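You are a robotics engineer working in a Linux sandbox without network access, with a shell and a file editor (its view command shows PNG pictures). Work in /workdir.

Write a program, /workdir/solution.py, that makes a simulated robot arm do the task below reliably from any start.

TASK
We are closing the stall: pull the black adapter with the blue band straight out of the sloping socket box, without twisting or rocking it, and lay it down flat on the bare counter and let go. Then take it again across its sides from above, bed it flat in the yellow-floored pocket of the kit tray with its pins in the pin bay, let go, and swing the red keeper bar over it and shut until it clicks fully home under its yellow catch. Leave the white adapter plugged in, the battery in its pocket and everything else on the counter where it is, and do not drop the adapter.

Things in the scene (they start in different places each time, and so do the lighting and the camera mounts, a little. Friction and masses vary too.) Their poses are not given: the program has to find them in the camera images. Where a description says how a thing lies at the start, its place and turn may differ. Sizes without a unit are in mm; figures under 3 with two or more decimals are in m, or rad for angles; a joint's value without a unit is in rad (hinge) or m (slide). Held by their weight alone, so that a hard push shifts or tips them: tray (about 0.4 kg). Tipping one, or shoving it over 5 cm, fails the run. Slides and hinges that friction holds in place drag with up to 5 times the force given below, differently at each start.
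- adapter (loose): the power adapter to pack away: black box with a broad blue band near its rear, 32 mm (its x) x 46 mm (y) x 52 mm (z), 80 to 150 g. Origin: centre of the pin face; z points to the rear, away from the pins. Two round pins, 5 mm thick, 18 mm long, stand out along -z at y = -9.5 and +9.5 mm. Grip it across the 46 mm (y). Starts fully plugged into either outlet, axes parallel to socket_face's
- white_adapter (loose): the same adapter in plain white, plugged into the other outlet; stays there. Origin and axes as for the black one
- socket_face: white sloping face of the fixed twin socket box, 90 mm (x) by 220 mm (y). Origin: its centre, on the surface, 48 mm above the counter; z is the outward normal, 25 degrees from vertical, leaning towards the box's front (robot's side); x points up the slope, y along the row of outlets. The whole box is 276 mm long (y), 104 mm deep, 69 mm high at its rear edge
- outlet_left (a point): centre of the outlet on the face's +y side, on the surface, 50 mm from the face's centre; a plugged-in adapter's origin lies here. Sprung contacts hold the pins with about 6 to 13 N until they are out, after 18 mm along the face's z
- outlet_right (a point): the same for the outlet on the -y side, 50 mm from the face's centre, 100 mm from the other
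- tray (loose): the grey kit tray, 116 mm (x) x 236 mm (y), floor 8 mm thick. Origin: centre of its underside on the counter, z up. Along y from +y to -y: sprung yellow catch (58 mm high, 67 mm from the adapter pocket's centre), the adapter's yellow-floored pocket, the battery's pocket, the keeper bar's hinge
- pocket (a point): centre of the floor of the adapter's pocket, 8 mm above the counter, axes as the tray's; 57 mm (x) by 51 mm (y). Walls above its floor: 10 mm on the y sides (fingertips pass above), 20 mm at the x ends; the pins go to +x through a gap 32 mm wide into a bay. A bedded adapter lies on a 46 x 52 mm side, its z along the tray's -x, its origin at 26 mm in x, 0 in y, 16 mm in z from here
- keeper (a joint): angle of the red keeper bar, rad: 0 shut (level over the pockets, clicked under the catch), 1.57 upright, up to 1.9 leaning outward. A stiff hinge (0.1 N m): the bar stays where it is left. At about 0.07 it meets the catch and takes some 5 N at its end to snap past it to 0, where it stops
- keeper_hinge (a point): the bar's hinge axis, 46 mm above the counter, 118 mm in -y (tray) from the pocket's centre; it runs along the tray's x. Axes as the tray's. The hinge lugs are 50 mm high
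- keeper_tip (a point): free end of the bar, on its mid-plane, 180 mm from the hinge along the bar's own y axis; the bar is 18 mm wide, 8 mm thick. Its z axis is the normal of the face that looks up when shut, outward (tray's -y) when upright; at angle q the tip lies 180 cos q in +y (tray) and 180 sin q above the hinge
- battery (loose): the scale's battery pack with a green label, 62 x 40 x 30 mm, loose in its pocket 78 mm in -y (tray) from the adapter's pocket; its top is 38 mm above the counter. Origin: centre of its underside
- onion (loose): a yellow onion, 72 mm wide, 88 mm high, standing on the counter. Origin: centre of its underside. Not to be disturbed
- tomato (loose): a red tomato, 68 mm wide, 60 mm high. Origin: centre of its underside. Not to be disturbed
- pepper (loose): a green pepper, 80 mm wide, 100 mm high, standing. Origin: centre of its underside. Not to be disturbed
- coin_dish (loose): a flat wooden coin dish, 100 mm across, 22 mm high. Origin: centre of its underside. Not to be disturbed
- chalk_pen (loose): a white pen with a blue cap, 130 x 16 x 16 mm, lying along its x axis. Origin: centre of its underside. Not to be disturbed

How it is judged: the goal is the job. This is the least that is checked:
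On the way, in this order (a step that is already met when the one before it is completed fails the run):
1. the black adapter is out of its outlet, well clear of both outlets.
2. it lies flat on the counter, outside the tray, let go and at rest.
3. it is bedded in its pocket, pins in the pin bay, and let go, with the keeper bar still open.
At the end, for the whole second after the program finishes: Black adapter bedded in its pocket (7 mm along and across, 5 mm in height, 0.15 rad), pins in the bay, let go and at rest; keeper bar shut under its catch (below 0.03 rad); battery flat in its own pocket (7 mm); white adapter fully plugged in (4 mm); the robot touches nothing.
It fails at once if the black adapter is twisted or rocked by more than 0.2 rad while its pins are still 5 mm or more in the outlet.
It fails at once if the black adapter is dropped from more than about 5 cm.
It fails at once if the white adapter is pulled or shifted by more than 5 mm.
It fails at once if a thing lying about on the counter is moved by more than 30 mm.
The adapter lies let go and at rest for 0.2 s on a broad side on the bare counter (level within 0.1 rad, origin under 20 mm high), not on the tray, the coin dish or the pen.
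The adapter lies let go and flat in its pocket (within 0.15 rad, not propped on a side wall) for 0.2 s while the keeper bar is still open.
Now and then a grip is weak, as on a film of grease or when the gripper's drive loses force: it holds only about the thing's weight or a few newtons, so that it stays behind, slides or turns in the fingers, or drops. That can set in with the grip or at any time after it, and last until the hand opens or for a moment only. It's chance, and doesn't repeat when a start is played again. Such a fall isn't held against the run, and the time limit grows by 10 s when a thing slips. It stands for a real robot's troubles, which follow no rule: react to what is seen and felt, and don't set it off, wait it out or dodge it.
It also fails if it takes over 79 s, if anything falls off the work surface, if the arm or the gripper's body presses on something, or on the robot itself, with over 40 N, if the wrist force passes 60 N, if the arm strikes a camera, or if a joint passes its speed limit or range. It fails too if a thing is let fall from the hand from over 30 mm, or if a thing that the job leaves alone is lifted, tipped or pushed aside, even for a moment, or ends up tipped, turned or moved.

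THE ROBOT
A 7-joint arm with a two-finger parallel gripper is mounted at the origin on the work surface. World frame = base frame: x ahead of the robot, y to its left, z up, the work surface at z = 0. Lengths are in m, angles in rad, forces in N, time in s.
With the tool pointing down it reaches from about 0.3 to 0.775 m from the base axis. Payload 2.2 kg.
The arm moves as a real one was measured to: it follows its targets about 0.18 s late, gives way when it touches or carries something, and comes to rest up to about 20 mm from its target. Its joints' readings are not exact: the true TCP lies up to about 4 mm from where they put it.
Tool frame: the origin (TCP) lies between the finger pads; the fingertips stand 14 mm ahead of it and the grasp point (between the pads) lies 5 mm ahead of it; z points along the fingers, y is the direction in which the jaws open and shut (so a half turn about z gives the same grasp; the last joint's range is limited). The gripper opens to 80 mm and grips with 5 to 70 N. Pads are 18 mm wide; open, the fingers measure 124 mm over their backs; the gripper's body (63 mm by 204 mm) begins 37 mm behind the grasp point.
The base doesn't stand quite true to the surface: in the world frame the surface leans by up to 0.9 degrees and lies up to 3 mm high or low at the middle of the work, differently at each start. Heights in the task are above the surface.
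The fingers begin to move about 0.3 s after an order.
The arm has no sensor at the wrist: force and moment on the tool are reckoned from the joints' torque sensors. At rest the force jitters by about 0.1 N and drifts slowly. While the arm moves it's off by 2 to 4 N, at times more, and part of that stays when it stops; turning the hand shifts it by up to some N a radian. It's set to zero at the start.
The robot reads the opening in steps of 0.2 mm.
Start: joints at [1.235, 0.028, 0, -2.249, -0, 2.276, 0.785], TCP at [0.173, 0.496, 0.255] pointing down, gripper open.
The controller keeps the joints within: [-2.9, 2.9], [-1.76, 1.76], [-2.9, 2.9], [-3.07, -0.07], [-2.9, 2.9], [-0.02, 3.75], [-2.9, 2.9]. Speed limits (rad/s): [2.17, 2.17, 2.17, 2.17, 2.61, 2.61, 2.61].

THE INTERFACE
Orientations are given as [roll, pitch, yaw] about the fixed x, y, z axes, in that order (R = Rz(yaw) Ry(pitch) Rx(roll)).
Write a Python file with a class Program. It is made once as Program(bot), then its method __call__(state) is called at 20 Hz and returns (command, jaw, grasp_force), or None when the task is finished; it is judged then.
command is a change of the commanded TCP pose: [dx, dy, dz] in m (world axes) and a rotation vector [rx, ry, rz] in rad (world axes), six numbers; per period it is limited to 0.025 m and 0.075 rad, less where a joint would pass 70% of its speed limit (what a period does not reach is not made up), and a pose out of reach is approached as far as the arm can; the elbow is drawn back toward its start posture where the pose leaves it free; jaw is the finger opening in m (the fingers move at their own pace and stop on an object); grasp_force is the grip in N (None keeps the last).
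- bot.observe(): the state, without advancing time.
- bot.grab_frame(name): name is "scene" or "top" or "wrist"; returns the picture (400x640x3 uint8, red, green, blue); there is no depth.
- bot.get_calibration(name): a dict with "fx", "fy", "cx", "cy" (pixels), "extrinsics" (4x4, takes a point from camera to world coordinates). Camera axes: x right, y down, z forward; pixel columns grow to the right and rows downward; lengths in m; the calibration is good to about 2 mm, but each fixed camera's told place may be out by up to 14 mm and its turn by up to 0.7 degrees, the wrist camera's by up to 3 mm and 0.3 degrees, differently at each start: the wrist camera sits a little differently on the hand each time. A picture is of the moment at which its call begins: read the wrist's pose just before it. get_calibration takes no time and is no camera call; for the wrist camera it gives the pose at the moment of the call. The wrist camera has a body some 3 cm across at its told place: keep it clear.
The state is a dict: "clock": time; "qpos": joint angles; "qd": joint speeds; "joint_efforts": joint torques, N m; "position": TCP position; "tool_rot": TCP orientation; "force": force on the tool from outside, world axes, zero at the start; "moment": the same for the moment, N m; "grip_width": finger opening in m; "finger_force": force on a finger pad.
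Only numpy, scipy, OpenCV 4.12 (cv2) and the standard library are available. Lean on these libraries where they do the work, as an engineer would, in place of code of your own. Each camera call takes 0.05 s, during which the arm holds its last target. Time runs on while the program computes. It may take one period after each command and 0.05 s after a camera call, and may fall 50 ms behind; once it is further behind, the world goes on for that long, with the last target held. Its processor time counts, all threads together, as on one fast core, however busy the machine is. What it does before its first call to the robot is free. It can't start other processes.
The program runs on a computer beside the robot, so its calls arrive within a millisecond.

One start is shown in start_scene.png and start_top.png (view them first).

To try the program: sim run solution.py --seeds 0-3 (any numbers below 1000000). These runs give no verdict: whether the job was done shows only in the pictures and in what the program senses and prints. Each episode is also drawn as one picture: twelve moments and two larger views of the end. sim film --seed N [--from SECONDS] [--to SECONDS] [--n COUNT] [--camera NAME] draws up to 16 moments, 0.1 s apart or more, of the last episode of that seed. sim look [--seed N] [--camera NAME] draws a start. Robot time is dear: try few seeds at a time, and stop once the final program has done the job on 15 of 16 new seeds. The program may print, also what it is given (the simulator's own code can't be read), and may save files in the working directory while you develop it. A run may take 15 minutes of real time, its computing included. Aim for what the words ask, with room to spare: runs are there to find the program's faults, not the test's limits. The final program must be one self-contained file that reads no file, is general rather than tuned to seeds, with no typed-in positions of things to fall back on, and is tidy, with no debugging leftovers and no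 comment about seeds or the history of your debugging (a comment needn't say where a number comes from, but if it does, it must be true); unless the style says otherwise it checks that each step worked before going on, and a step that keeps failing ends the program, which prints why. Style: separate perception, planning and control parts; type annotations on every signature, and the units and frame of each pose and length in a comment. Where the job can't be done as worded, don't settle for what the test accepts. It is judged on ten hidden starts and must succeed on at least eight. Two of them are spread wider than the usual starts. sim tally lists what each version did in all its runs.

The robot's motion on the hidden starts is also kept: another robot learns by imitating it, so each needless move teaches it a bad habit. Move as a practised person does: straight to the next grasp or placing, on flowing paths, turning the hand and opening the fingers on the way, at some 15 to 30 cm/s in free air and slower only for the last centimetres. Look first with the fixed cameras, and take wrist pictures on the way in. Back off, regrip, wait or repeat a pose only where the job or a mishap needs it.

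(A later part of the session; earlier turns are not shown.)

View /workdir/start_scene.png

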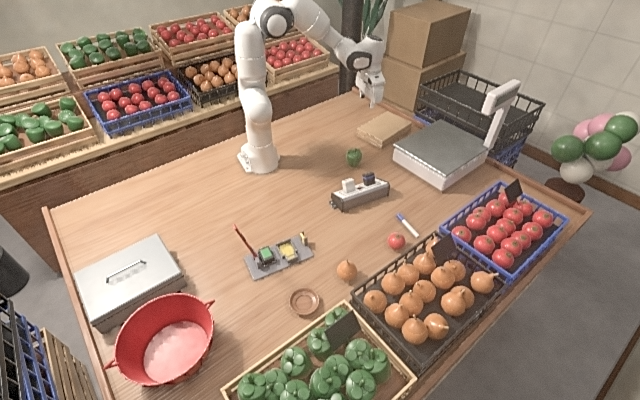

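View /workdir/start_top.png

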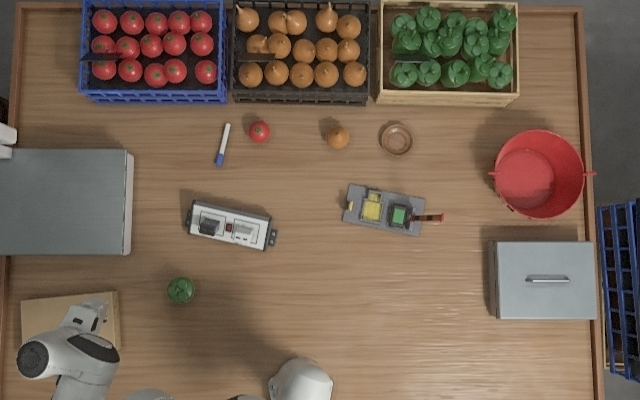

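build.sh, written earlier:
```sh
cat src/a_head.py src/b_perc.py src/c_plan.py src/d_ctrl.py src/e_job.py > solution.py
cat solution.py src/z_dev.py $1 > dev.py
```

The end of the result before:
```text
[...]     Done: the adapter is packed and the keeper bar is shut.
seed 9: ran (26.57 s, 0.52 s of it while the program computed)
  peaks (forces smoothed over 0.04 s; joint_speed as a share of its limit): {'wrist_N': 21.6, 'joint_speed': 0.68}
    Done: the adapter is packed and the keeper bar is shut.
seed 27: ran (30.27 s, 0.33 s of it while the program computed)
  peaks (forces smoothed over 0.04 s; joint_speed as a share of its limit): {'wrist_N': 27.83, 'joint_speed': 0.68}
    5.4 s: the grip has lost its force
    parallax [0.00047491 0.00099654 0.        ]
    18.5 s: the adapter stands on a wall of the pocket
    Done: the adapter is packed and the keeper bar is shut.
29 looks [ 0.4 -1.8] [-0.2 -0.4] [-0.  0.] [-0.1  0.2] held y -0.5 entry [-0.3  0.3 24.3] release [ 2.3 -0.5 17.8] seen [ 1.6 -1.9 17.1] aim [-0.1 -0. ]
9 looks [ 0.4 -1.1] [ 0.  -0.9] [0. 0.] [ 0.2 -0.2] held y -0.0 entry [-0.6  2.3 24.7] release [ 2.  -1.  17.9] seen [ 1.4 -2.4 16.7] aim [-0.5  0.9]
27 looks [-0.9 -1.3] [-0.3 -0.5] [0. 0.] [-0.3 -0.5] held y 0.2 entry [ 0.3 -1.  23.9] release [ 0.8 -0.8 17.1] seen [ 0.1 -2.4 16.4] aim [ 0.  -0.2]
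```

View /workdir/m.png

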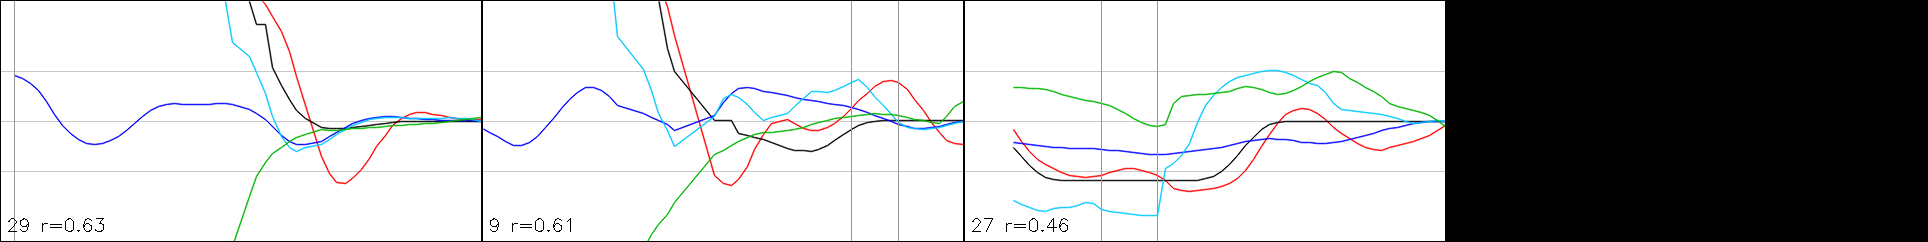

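```bash
cd /workdir && sh build.sh; awk 'length>120' solution.py; wc -l solution.py; md5sum solution.py; cat solution.py | head -c 29000
```

```bash
cd /workdir && cat solution.py | tail -c +29001 | head -c 29000
```

```bash
cd /workdir && cat solution.py | tail -c +58001; cat sheet.py
```

```text
1574 solution.py
a122c0e01992d7ed89e51f06397fba28  solution.py
"""Unplug the black adapter, lay it on the counter, pack it in the kit tray and shut the keeper bar.

Units: m, rad, N and s; px in pictures. A Pose is a 4x4 matrix that takes points from a thing's own
frame to the world (base) frame, unless a comment names another frame. A Stance is the tool pose as
[x, y, z, yaw, tilt, roll] in the world frame: all angles zero is fingers down and the wrist camera
towards +x, and a positive tilt swings the fingertips towards the camera's side.

Parts: geometry, perception, planning, control, and the job that ties them together.
"""
from __future__ import annotations

from collections import Counter, deque
from dataclasses import dataclass, replace
from itertools import product
from typing import Any, Callable, Generator, Iterable, NamedTuple, Sequence

import cv2
import numpy as np
from scipy.spatial.transform import Rotation

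cv2.setNumThreads(1)

Array = np.ndarray
Pose = np.ndarray
Stance = np.ndarray
Steps = Generator[None, None, Any]  # a routine that yields once per control period


class JobError(Exception):
    """A step has failed for good; the message says why."""


# ======================================================================================
# Geometry
# ======================================================================================

def shift(x: float = 0.0, y: float = 0.0, z: float = 0.0) -> Pose:
    """Translation by x, y, z (m)."""
    pose = np.eye(4)
    pose[:3, 3] = x, y, z
    return pose


def turn(axes: str, angles: float | Sequence[float]) -> Pose:
    """Rotation by Euler angles (rad), the axes named as in scipy."""
    pose = np.eye(4)
    pose[:3, :3] = Rotation.from_euler(axes, angles).as_matrix()
    return pose


def apply(pose: Pose, points: Array) -> Array:
    """Points (m) taken from the pose's own frame to its parent frame."""
    return np.asarray(points) @ pose[:3, :3].T + pose[:3, 3]


def wrap(angle: float) -> float:
    """The angle (rad) brought into [-pi, pi)."""
    return (angle + np.pi) % (2 * np.pi) - np.pi


def cuboid(low: Sequence[float], high: Sequence[float]) -> Array:
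    """The eight corners (m) of an axis-aligned box."""
    return np.array(list(product(*zip(low, high))))


def difference(goal: Pose, start: Pose) -> Array:
    """Shift (m) and rotation vector (rad), in world axes, that take start to goal."""
    return np.r_[goal[:3, 3] - start[:3, 3], Rotation.from_matrix(goal[:3, :3] @ start[:3, :3].T).as_rotvec()]


def displaced(pose: Pose, step: Array) -> Pose:
    """The pose moved by a shift (m) and a rotation vector (rad), in world axes."""
    moved = shift(*(pose[:3, 3] + step[:3]))
    moved[:3, :3] = Rotation.from_rotvec(step[3:]).as_matrix() @ pose[:3, :3]
    return moved


def stance_pose(stance: Stance) -> Pose:
    """Tool pose of a stance."""
    return shift(*stance[:3]) @ turn("ZYX", [stance[3], -stance[4], stance[5] + np.pi])


def pose_stance(pose: Pose) -> Stance:
    """Stance of a tool pose, its yaw wound so that the last joint is nearest to mid-range."""
    yaw, pitch, roll = Rotation.from_matrix(pose[:3, :3]).as_euler("ZYX")
    middle = np.arctan2(pose[1, 3], pose[0, 3]) + np.pi / 4
    return np.r_[pose[:3, 3], middle + wrap(yaw - middle), -pitch, wrap(roll - np.pi)]


def steps(limit: float, step: float) -> Array:
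    """Multiples of step between -limit and limit."""
    return step * np.arange(-round(limit / step), round(limit / step) + 1)


inverse = np.linalg.inv
UP = np.array([0.0, 0.0, 1.0])

# Gripper, tool frame (m).
GRASP_DEPTH = 0.005  # z of the grasp point
TIP_DEPTH = 0.014  # z of the fingertips
BODY_HALF_WIDTH = 0.102  # along y
BODY_FRONT, BODY_BACK = -0.032, -0.092  # z range of the body's full width

# Adapter frame: origin in the pin face, z to the rear (m).
ADAPTER_HALF = np.array([0.016, 0.023, 0.026])
ADAPTER_WIDTH = 0.046  # across the sides that are gripped
ADAPTER_CENTRE = np.array([0.0, 0.0, 0.026])
ADAPTER_CORNERS = cuboid((-0.016, -0.023, 0.0), (0.016, 0.023, 0.052))
PIN_CORNERS = cuboid((-0.0025, -0.012, -0.018), (0.0025, 0.012, 0.0))
PIN_LENGTH = 0.018
# The adapter lying flat, in a level frame under its centre whose x points the way of the pins.
LYING = shift(0.026, 0.0, 0.016) @ turn("y", -np.pi / 2)

# Socket box: its face frame, in a level frame on the counter under the face's centre (m).
FACE_SLOPE = np.radians(25.0)
FACE = shift(z=0.048) @ turn("y", -FACE_SLOPE)
OUTLET_SPACING = 0.050  # of each outlet from the face's centre, along y

# Tray, pocket frame: origin in the middle of the adapter pocket's floor, axes as the tray's (m).
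FLOOR_HEIGHT = 0.008  # above the counter
TRAY_LOW, TRAY_HIGH = np.array([-0.046, -0.1536]), np.array([0.070, 0.0824])  # x, y of its outline
HINGE = np.array([0.0, -0.118, 0.038])
BAR_LENGTH = 0.180
BAR_HALF_THICKNESS = 0.004
CATCH_CORNERS = cuboid((-0.019, 0.062, 0.0), (0.019, 0.081, 0.050))
BATTERY_CORNERS = cuboid((-0.035, -0.100, 0.0), (0.035, -0.056, 0.030))


def bar_frame(angle: float) -> Pose:
    """The keeper bar's frame (origin on the hinge, y along the bar) in the pocket frame; angle in rad."""
    return shift(*HINGE) @ turn("x", angle)


def bar_corners(angle: float) -> Array:
    """Corners (m, pocket frame) of the keeper bar at the given angle (rad)."""
    return apply(bar_frame(angle), cuboid((-0.009, 0.0, -BAR_HALF_THICKNESS), (0.009, BAR_LENGTH, BAR_HALF_THICKNESS)))


# ======================================================================================
# Perception
# ======================================================================================

BRIGHT, BLUE, YELLOW, WARM = range(4)  # feature channels; the adapter is less WARM than wood even where it shines
RGB_TO_FEATURES = np.array([[1 / 3, 1 / 3, 1 / 3], [-1, 0, 1], [0, 1, -1], [2, 0, -1]], np.float32)


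class View:
    """A picture with its pinhole camera, and a mask of what stands in front of the things sought."""

    def __init__(self, rgb: Array, calibration: dict[str, Any], camera: Pose) -> None:
        self.rgb = rgb
        self.camera = camera  # camera frame to world
        self.focal = np.array([calibration["fx"], calibration["fy"]])  # px
        self.centre = np.array([calibration["cx"], calibration["cy"]])  # px
        self.features = cv2.GaussianBlur(cv2.transform(rgb.astype(np.float32), RGB_TO_FEATURES), (5, 5), 0.8)
        self.hidden = np.zeros(rgb.shape[:2], np.uint8)

    def project(self, points: Array) -> Array:
        """Pixels of world points (m)."""
        local = (points - self.camera[:3, 3]) @ self.camera[:3, :3]
        return local[..., :2] / np.maximum(local[..., 2:], 0.01) * self.focal + self.centre

    def back_project(self, pixel: Array, height: float) -> Array:
        """World point (m) seen at a pixel, given its world z (m)."""
        ray = self.camera[:3, :3] @ np.r_[(pixel - self.centre) / self.focal, 1.0]
        return self.camera[:3, 3] + ray * (height - self.camera[2, 3]) / ray[2]

    def masked(self, solids: Iterable[Array]) -> Array:
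        """The hidden mask with convex solids added, each given by its world corners (m)."""
        mask = self.hidden.copy()
        for corners in solids:
            hull = cv2.convexHull(np.round(self.project(corners)).astype(np.int32))
            cv2.fillConvexPoly(mask, hull, 1)
            cv2.polylines(mask, [hull], True, 1, 7)
        return mask

    def plan_view(self, frame: Pose, xs: Array, ys: Array) -> Array:
        """Float RGB picture of a frame's xy plane, rows at xs and columns at ys (m, in that frame)."""
        rows, columns = xs[1] - xs[0], ys[1] - ys[0]
        to_plane = np.array([[0, rows, xs[0]], [columns, 0, ys[0]], [0, 0, 0], [0, 0, 1]])
        intrinsics = np.array([[self.focal[0], 0, self.centre[0]], [0, self.focal[1], self.centre[1]], [0, 0, 1]])
        homography = intrinsics @ (inverse(self.camera) @ frame)[:3] @ to_plane
        return cv2.warpPerspective(self.rgb, homography, (len(ys), len(xs)), borderMode=cv2.BORDER_REPLICATE,
                                   flags=cv2.INTER_LINEAR | cv2.WARP_INVERSE_MAP).astype(np.float32)


def sample(image: Array, pixels: Array, outside: float = 0.0) -> Array:
    """Bilinear samples of an image at a two-dimensional table of pixels."""
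    return cv2.remap(image, pixels.astype(np.float32), None, cv2.INTER_LINEAR, borderValue=(outside,) * 4)


# ---- Edge models: one row per sample point, in the thing's own frame ----

EDGE = np.dtype([
    ("point", float, 3),  # m
    ("face", float, 3),  # normal of the face that the edge bounds; it must look at the camera
    ("out", float, 3),  # direction in that face, across the edge and away from the face
    ("radius", float),  # m, of a rounded edge whose axis passes through the point
    ("channel", int),
    ("sign", float),  # +1 where the channel is higher on the face than beyond the edge, -1 lower, 0 either
    ("outline", bool),  # seen only while the direction "out" points away from the camera
])


def edge(start: Sequence[float], end: Sequence[float], face: Sequence[float], out: Sequence[float], channel: int,
         sign: float, spacing: float, outline: bool = False, radius: float = 0.0) -> Array:
    """Sample points, about spacing (m) apart, on the straight edge from start to end (m)."""
    count = max(2, round(np.linalg.norm(np.subtract(end, start)) / spacing))
    points = np.linspace(start, end, 2 * count + 1)[1::2]
    return np.array([(point, face, out, radius, channel, sign, outline) for point in points], EDGE)


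def rectangle(low: Sequence[float], high: Sequence[float], z: float, channel: int, sign: float, spacing: float,
              outline: bool = False) -> Array:
    """Edges of a rectangle in the plane at height z, from its low to its high corner (m)."""
    (x0, y0), (x1, y1) = low, high
    sides = [((x0, y0), (x0, y1), (-1, 0)), ((x1, y0), (x1, y1), (1, 0)),
             ((x0, y0), (x1, y0), (0, -1)), ((x0, y1), (x1, y1), (0, 1))]
    return np.concatenate([edge((*a, z), (*b, z), UP, (*out, 0), channel, sign, spacing, outline)
                           for a, b, out in sides])


def outlet_edges() -> Array:
    """The grey frames of the outlets and the switch's bezel, in the face frame."""
    parts = [rectangle((-0.013, -0.0085), (0.013, 0.0085), 0.0005, BRIGHT, -1, 0.006)]
    for y in (-OUTLET_SPACING, OUTLET_SPACING):
        parts.append(rectangle((-0.0328, y - 0.0384), (0.0328, y + 0.0384), 0.0003, BRIGHT, -1, 0.006))
    return np.concatenate(parts)


ROUNDING = 0.0058  # m, radius that gives the adapter's body the same outline as its chamfers do


def adapter_edges(spacing: float) -> Array:
    """The dark body's outline and the borders of the blue band, in the adapter frame."""
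    core = ADAPTER_HALF - ROUNDING
    directions = [sign * axis for axis in np.eye(3) for sign in (-1, 1)]
    parts = []
    for face, out in product(directions, directions):
        if face @ out != 0:
            continue
        along = np.cross(face, out) * core
        middle = ADAPTER_CENTRE + (face + out) * core
        parts.append(edge(middle - along, middle + along, face, out, WARM, -1, spacing, True, ROUNDING))
        if out[2] != 0:
            middle = face * ADAPTER_HALF + UP * (0.0384 + 0.0025 * out[2])
            parts.append(edge(middle - along, middle + along, face, out, BLUE, 1, spacing))
    return np.concatenate(parts)


def band_ends() -> Array:
    """The outline of the blue band where it turns from the upper broad side down the narrow ones (adapter frame)."""
    x, y, _ = ADAPTER_HALF - ROUNDING
    sides = [((1, 0, 0), (0, sign, 0)) for sign in (-1, 1)]
    return np.concatenate([edge((x, y * out[1], 0.0368), (x, y * out[1], 0.04), *pair, BLUE, 1, 0.0003, True, ROUNDING)
                           for face, out in sides for pair in ((face, out), (out, face))])


def pin_edges() -> Array:
    """The outlines of the pins' black sleeves, and where the bare metal starts, in the adapter frame."""
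    radius, sleeve = 0.0025, -0.009
    directions = [sign * axis for axis in np.eye(3)[:2] for sign in (-1, 1)]
    parts = []
    for y, face, out in product((-0.0095, 0.0095), directions, directions):
        if face @ out == 0:
            parts.append(edge((0, y, sleeve + 0.0005), (0, y, -0.004), face, out, WARM, -1, 0.0012, True, radius))
            rim = np.array([0, y, sleeve]) + face * radius
            parts.append(edge(rim, rim + 0.0012 * out, face, -UP, BRIGHT, -1, 0.0004))
    return np.concatenate(parts)


def tray_edges() -> Array:
    """The tray's outline, the grey sill across the yellow floor, and the tops of the pocket's walls (pocket frame)."""
    x, y, gap, bay, wall = 0.0285, 0.0255, 0.016, 0.0554, 0.005
    parts = [rectangle(TRAY_LOW, TRAY_HIGH, -0.002, BLUE, 1, 0.005),
             edge((x, -0.012, 0), (x, 0.012, 0), UP, (1, 0, 0), YELLOW, 1, 0.002),
             edge((x + wall, -0.012, 0), (x + wall, 0.012, 0), UP, (-1, 0, 0), YELLOW, 1, 0.002),
             edge((bay, -0.013, 0.020), (bay, 0.013, 0.020), UP, (-1, 0, 0), YELLOW, -1, 0.002),
             edge((-x, -0.022, 0.020), (-x, 0.022, 0.020), UP, (1, 0, 0), BRIGHT, 0, 0.003)]
    tops = [  # x from, x to, y, z, and +1 on a wall's outer side or -1 on its inner one
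        (-0.024, 0.022, y, 0.010, -1), (-0.024, 0.022, y + wall, 0.010, 1),
        (0.035, 0.054, gap, 0.020, -1), (0.035, 0.059, gap + wall, 0.020, 1),
        (x + 0.001, x + 0.004, y + wall, 0.020, 1)]
    for side, (start, end, across, z, out) in product((-1, 1), tops):
        line = (start, side * across, z), (end, side * across, z), UP, (0, side * out, 0)
        parts.append(edge(*line, BRIGHT, 0, 0.002))
        if out < 0:  # the floor's colour, or its reflection, tells a wall's inner side from its outer one
            parts.append(edge(*line, YELLOW, -1, 0.002))
    for side in (-1, 1):
        parts.append(edge((x, side * 0.018, 0.020), (x, side * 0.028, 0.020), UP, (-1, 0, 0), BRIGHT, 0, 0.002))
    return np.concatenate(parts)


def finger_edges(opening: float) -> Array:
    """The black pads' front faces against the white fingers and the counter, tool frame; opening in m."""
    x, z = 0.0083, 0.0100  # the pad's front face, and the chamfer at which it ends
    parts = []
    for side in (-1, 1):
        inner, outer = side * (opening / 2 + 0.002), side * (opening / 2 + 0.0092)
        parts.append(edge((x, outer, -0.003), (x, outer, 0.008), (1, 0, 0), (0, side, 0), BRIGHT, -1, 0.0007))
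        parts.append(edge((x, inner, z), (x, outer, z), (1, 0, 0), UP, BRIGHT, -1, 0.0007))
    return np.concatenate(parts)


def finger_solids(tool: Pose, opening: float) -> list[Array]:
    """World corners (m) of the two fingers."""
    solids = []
    for side in (-1, 1):
        pad = side * (opening / 2 - 0.001)
        tip = cuboid((-0.009, pad, -0.004), (0.009, pad + side * 0.015, TIP_DEPTH))
        root = cuboid((-0.012, pad, -0.035), (0.012, pad + side * 0.027, -0.025))
        solids.append(apply(tool, np.vstack([tip, root])))
    return solids


FACE_EDGES = rectangle((-0.045, -0.110), (0.045, 0.110), 0.0, BRIGHT, 1, 0.006)
SOCKET_EDGES = np.concatenate([FACE_EDGES, outlet_edges()])
TRAY_EDGES = tray_edges()
BAR_EDGES = np.concatenate([edge((x, 0.100, BAR_HALF_THICKNESS), (x, 0.168, BAR_HALF_THICKNESS), UP, (np.sign(x), 0, 0),
                                 BLUE, -1, 0.002) for x in (-0.009, 0.009)])
BODY_EDGES = adapter_edges(0.002)
ADAPTER_EDGES = np.concatenate([BODY_EDGES, pin_edges()])
MARK_EDGES = np.concatenate([BODY_EDGES[BODY_EDGES["channel"] == BLUE], band_ends(), pin_edges()])
COARSE_ADAPTER_EDGES = adapter_edges(0.009)


# ---- Fitting edge models to a view ----

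@dataclass
class Fit:
    """Result of fitting a model."""
    pose: Pose
    support: float  # share of the model's visible edge points that were found in the picture
    count: int  # number of those found


def lay_out(view: View, edges: Array, poses: Array) -> tuple[Array, Array, Array, Array]:
    """For each pose and edge point: its pixel, the outward normal in the picture, whether it faces the camera,
    and how far (px) it moves along that normal per m and rad of the pose's motion in its own frame."""
    local = inverse(poses) @ view.camera
    axes = local[:, :3, :3]
    to_eye = local[:, None, :3, 3] - edges["point"]
    facing, behind = (to_eye * edges["face"]).sum(-1), (to_eye * edges["out"]).sum(-1)
    across = facing[..., None] * edges["out"] - behind[..., None] * edges["face"]
    across /= np.linalg.norm(across, axis=-1, keepdims=True) + 1e-12
    seen = (across * edges["radius"][:, None] - to_eye) @ axes
    depth = np.maximum(seen[..., 2:], 0.01)
    normals = (across @ axes)[..., :2]
    length = np.linalg.norm(normals, axis=-1, keepdims=True) + 1e-12
    visible = (facing > 0) & ((behind < 0) | ~edges["outline"]) & (seen[..., 2] > 0.02)
    motion = across * view.focal[0] / (depth * length)
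    return seen[..., :2] / depth * view.focal + view.centre, normals / length, visible, motion


def contrast(view: View, edges: Array, poses: Array, span: float, hidden: Array) -> Array:
    """Score of each pose: how well the colours span px either side of its edges fit the model."""
    pixels, normals, visible, _ = lay_out(view, edges, poses)
    visible &= sample(hidden, pixels, 1) == 0
    step = sample(view.features, pixels - span * normals) - sample(view.features, pixels + span * normals)
    step = step[:, np.arange(len(edges)), edges["channel"]] * edges["sign"]
    return (np.tanh(step / 25) * visible).sum(1) / np.sqrt(visible.sum(1) + 10)


def refine(view: View, edges: Array, guess: Pose, doubt: Sequence[float], reach: int, hidden: Array) -> Fit:
    """Robust fit of an edge model that starts within reach px of its place in the picture.

    doubt is the guess's standard deviation along (m) and about (rad) its own x, y and z.
    """
    prior = np.diag(1 / np.square(doubt))
    index = np.arange(len(edges))
    pose, moved = guess, np.zeros(6)
    for span in (reach, reach, max(3, reach // 2), 3, 3):
        pixels, normals, visible, motion = (part[0] for part in lay_out(view, edges, pose[None]))
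        offsets = np.arange(-span - 2, span + 3.0)
        scan = pixels[:, None] + normals[:, None] * offsets[:, None]
        visible &= ~sample(hidden, scan[:, span - 1:span + 6], 1).any(1)
        profile = sample(view.features, scan)[index, :, edges["channel"]]
        slope = (profile[:, :-2] - profile[:, 2:]) / 2
        slope *= np.where(edges["sign"][:, None] == 0, np.sign(slope), edges["sign"][:, None])
        peak = 1 + np.argmax(slope[:, 1:-1] * np.exp(-0.5 * (offsets[2:-2] / span) ** 2), axis=1)
        before, top, after = (slope[index, peak + k] for k in (-1, 0, 1))
        found = visible & (top > 3.0) & (top >= before) & (top >= after)
        miss = offsets[peak + 1] + 0.5 * (after - before) / np.maximum(2 * top - before - after, 1e-3)
        jacobian = np.hstack([motion, np.cross(edges["point"], motion)])[found]
        step = np.zeros(6)
        for scale in (span, span / 2, span / 4):
            weight = 0.5 / (1 + ((miss[found] - jacobian @ step) / scale) ** 2)
            step = np.linalg.solve(jacobian.T * weight @ jacobian + prior,
                                   jacobian.T @ (weight * miss[found]) - prior @ moved)
        moved += step
        pose = pose @ displaced(np.eye(4), step)
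    count = int((np.abs(miss[found] - jacobian @ step) < 1.5).sum())
    return Fit(pose, count / max(int(visible.sum()), 1), count)


def slide_search(view: View, edges: Array, guess: Pose, radius: float, hidden: Array) -> Pose:
    """The best of the guess's level shifts of up to radius (m) in world x and y."""
    poses = np.repeat(guess[None], len(steps(radius, 0.004)) ** 2, axis=0)
    poses[:, :2, 3] += list(product(steps(radius, 0.004), repeat=2))
    span = 0.0035 * view.focal[0] / np.linalg.norm(guess[:3, 3] - view.camera[:3, 3])
    return poses[np.argmax(contrast(view, edges, poses, span, hidden))]


def calibrate_hand_camera(view: View, tool: Pose, opening: float) -> Pose:
    """The wrist camera's pose in the tool frame, its place corrected by where it sees the fingers."""
    fit = refine(view, finger_edges(opening), tool, (0.003,) * 3 + (1e-4,) * 3, 14, view.hidden)
    return inverse(fit.pose if fit.support > 0.6 else tool) @ view.camera


# ---- The survey with the top camera ----

CELL = 0.004  # m, side of a cell of the plan views
COUNTER_XS = np.arange(0.16, 0.86, CELL)  # m, world: the part of the counter within the arm's reach
COUNTER_YS = np.arange(-0.60, 0.60, CELL)
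LOW_CLUTTER, TALL_CLUTTER = 0.025, 0.105  # m
Patch = tuple[float, float, float, float, tuple[int, int, int]]  # x from, x to, y from, y to (m), RGB

TRAY_PATCHES: list[Patch] = [
    (TRAY_LOW[0], TRAY_HIGH[0], TRAY_LOW[1], TRAY_HIGH[1], (125, 125, 125)),
    (-0.028, 0.028, -0.025, 0.025, (190, 180, 90)), (0.032, 0.055, -0.016, 0.016, (160, 150, 75)),
    (-0.031, 0.031, -0.102, -0.058, (50, 50, 50)), (-0.022, 0.022, -0.095, -0.065, (90, 165, 100)),
    (-0.012, 0.012, 0.063, 0.074, (190, 180, 90))]


def socket_patches(side: int) -> list[Patch]:
    """Plan of the socket box about its face's centre, the black adapter on the given side (+1 is +y)."""
    y = side * OUTLET_SPACING
    return [(-0.046, 0.058, -0.118, 0.118, (70, 70, 70)), (-0.041, 0.041, -0.109, 0.109, (220, 220, 215)),
            (-0.010, 0.010, -0.007, 0.007, (190, 80, 80)), (-0.034, 0.014, y - 0.023, y + 0.023, (60, 60, 68))]


def opponent_colours(rgb: Array) -> Array:
    """Brightness, weighted down as it varies with the light, and two colour differences."""
    return cv2.transform(rgb, np.array([[0.15, 0.15, 0.15], [1, -1, 0], [0, 1, -1]], np.float32))


def match_plans(view: View, plans: list[list[Patch]], height: float) -> tuple[int, Pose, float]:
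    """Which plan shows best in the plane at world z = height (m), its frame on the counter, and the correlation."""
    middle = shift(COUNTER_XS.mean(), 0.0, height)
    xs, ys = np.arange(-0.33, 0.33, CELL), np.arange(-0.56, 0.56, CELL)
    wood = np.median(view.plan_view(middle, xs, ys)[::4, ::4], axis=(0, 1))
    origin = np.array(plans[0][0][:4:2]) - 0.016
    fine = CELL / 4
    shape = 4 * np.round((np.array(plans[0][0][1:4:2]) + 0.016 - origin) / CELL).astype(int)
    templates = []
    for plan in plans:
        canvas = np.full((*shape, 3), wood, np.float32)
        for x0, x1, y0, y1, colour in plan:
            (top, left), (bottom, right) = np.round(([(x0, y0), (x1, y1)] - origin) / fine).astype(int)
            canvas[top:bottom, left:right] = colour
        templates.append(opponent_colours(cv2.resize(canvas, None, fx=0.25, fy=0.25, interpolation=cv2.INTER_AREA)))

    def match(yaw: float) -> tuple[float, float, int, Pose]:
        frame = middle @ turn("z", yaw)
        image = opponent_colours(view.plan_view(frame, xs, ys))
        peaks = [cv2.minMaxLoc(cv2.matchTemplate(image, each, cv2.TM_CCOEFF_NORMED))[1::2] for each in templates]
        which = int(np.argmax([peak[0] for peak in peaks]))
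        score, (column, row) = peaks[which]
        return score, yaw, which, frame @ shift(*(np.array([xs[row], ys[column]]) - CELL / 2 - origin), -height)

    best = max((match(yaw) for yaw in np.arange(-1.0, 1.01, 0.2)), key=lambda result: result[0])
    for step in (0.08, 0.04):
        best = max(best, match(best[1] - step), match(best[1] + step), key=lambda result: result[0])
    return best[2], best[3], best[0]


def keeper_angle(view: View, pocket: Pose, angles: Array) -> float:
    """That of the angles (rad) at which the keeper bar's outline holds the most red and the least else."""
    rgb = view.rgb.astype(np.float32)
    red = np.clip(((rgb[..., 0] - rgb[..., 1]) - 1.5 * np.abs(rgb[..., 1] - rgb[..., 2]) - 8) / 20, -0.3, 1)
    red[view.hidden > 0] = 0
    scores = []
    for angle in angles:
        mask = np.zeros_like(view.hidden)
        hull = cv2.convexHull(np.round(16 * view.project(apply(pocket, bar_corners(angle)))).astype(np.int32))
        cv2.fillConvexPoly(mask, hull, 1, shift=4)
        scores.append(red[mask > 0].sum())
    return float(angles[np.argmax(scores)])


def clutter_map(view: View) -> Array:
    """Height (m) to allow for on the counter's grid: tall where the colour is not the wood's, low where
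    there are only sharp edges (the wooden dish, hard shadows)."""
    plan = cv2.GaussianBlur(view.plan_view(shift(z=0.03), COUNTER_XS, COUNTER_YS), (3, 3), 0.7) + 10
    colour = plan / plan.sum(2, keepdims=True)
    odd = np.linalg.norm(colour - np.median(colour[::4, ::4], axis=(0, 1)), axis=2) > 0.055
    shade = np.log(plan.sum(2))
    sharp = cv2.morphologyEx(shade, cv2.MORPH_GRADIENT, np.ones((3, 3), np.uint8)) > 0.2
    sharp |= np.abs(cv2.Sobel(shade, -1, 1, 0, scale=0.25)) > 0.07  # along the grain, wood hardly changes
    tall = cv2.morphologyEx(odd.astype(np.uint8), cv2.MORPH_OPEN, np.ones((5, 5), np.uint8))
    low = cv2.morphologyEx((odd | sharp).astype(np.uint8), cv2.MORPH_CLOSE, np.ones((11, 11), np.uint8))
    low = cv2.morphologyEx(low, cv2.MORPH_OPEN, np.ones((3, 3), np.uint8))
    return np.maximum(cv2.dilate(tall, None) * TALL_CLUTTER, low * LOW_CLUTTER)


@dataclass
class Scene:
    """What is known of the counter; poses in the world frame."""
    face: Pose  # of the socket box
    side: int  # +1 if the black adapter starts in the outlet on the +y side, else -1
    pocket: Pose
    keeper: float  # rad
    clutter: Array  # m, heights on the grid COUNTER_XS by COUNTER_YS
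    socket_seen: bool = False  # by the wrist camera
    tray_seen: bool = False

    def outlet(self, side: int) -> Pose:
        """Pose of an adapter that is plugged in on the given side."""
        return self.face @ shift(y=side * OUTLET_SPACING)


def survey(view: View) -> Scene:
    """Find the socket box, the tray, the keeper bar and the clutter in a picture from the top camera."""
    which, box, box_score = match_plans(view, [socket_patches(-1), socket_patches(1)], FACE[2, 3])
    _, tray, tray_score = match_plans(view, [TRAY_PATCHES], FLOOR_HEIGHT)
    if min(box_score, tray_score) < 0.45:
        raise JobError("the top camera does not show both the socket box and the tray")
    level = (0.004, 0.004, 1e-4, 1e-4, 1e-4, 0.05)
    pocket = refine(view, TRAY_EDGES, tray @ shift(z=FLOOR_HEIGHT), level, 3, view.hidden).pose
    keeper = keeper_angle(view, pocket, np.arange(1.2, 2.0, 0.015))
    return Scene(box @ FACE, 2 * which - 1, pocket, keeper, clutter_map(view))


# ---- Close looks with the wrist camera ----

def update_socket(view: View, scene: Scene) -> bool:
    """Measure the socket box. The first time, the top camera's error is taken out of the rest of the scene too."""
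    guess = scene.face
    if not scene.socket_seen:
        black = COARSE_ADAPTER_EDGES.copy()
        black["point"][:, 1] += scene.side * OUTLET_SPACING
        guess = slide_search(view, np.concatenate([FACE_EDGES[::2], black]), guess, 0.04, view.hidden)
    hidden = view.masked(apply(guess @ shift(y=side * OUTLET_SPACING), ADAPTER_CORNERS) for side in (-1, 1))
    fit = refine(view, SOCKET_EDGES, guess, (0.004, 0.004, 0.004, 0.012, 0.012, 0.03), 8, hidden)
    if fit.support < 0.6 or fit.count < 40:
        return False
    if not scene.socket_seen:
        error = fit.pose[:3, 3] - scene.face[:3, 3]
        scene.pocket = shift(*error) @ scene.pocket
        scene.clutter = np.roll(scene.clutter, np.round(error[:2] / CELL).astype(int), (0, 1))
    scene.face, scene.socket_seen = fit.pose, True
    return True


def update_tray(view: View, scene: Scene, adapter: Pose) -> bool:
    """Measure the tray's pocket, past the adapter at the given pose."""
    guess = scene.pocket
    solids = [apply(adapter, ADAPTER_CORNERS), apply(adapter, PIN_CORNERS)]
    if not scene.tray_seen:
        guess = slide_search(view, TRAY_EDGES[::2], guess, 0.02, view.masked(solids))
    parts = (CATCH_CORNERS, BATTERY_CORNERS, bar_corners(scene.keeper))
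    hidden = view.masked(solids + [apply(guess, part) for part in parts])
    doubt = (0.003, 0.003, 0.002 if scene.tray_seen else 0.004, 0.004, 0.004, 0.02)
    nudges = product(steps(0.005, 0.0025), [0.0] if scene.tray_seen else steps(0.004, 0.004))
    fits = [refine(view, TRAY_EDGES, guess @ shift(0.0, y, z), doubt, 6, hidden) for y, z in nudges]
    fit = max(fits, key=lambda each: each.support)
    if fit.support < 0.45 or fit.count < 30:
        return False
    scene.pocket, scene.tray_seen = fit.pose, True
    return True


def update_keeper(view: View, scene: Scene) -> None:
    """Measure the bar from above. Near the catch, which hides its tip, its width in the picture tells its height."""
    doubt = (0.003, 1e-4, 1e-4, 0.1, 1e-4, 0.01)
    fit = refine(view, BAR_EDGES, scene.pocket @ bar_frame(0.04), doubt, 8, view.hidden)
    if fit.support > 0.65 and fit.count > 20:
        scene.keeper = float(np.arcsin(fit.pose[:3, 1] @ scene.pocket[:3, 2]))
    else:
        scene.keeper = keeper_angle(view, scene.pocke
```

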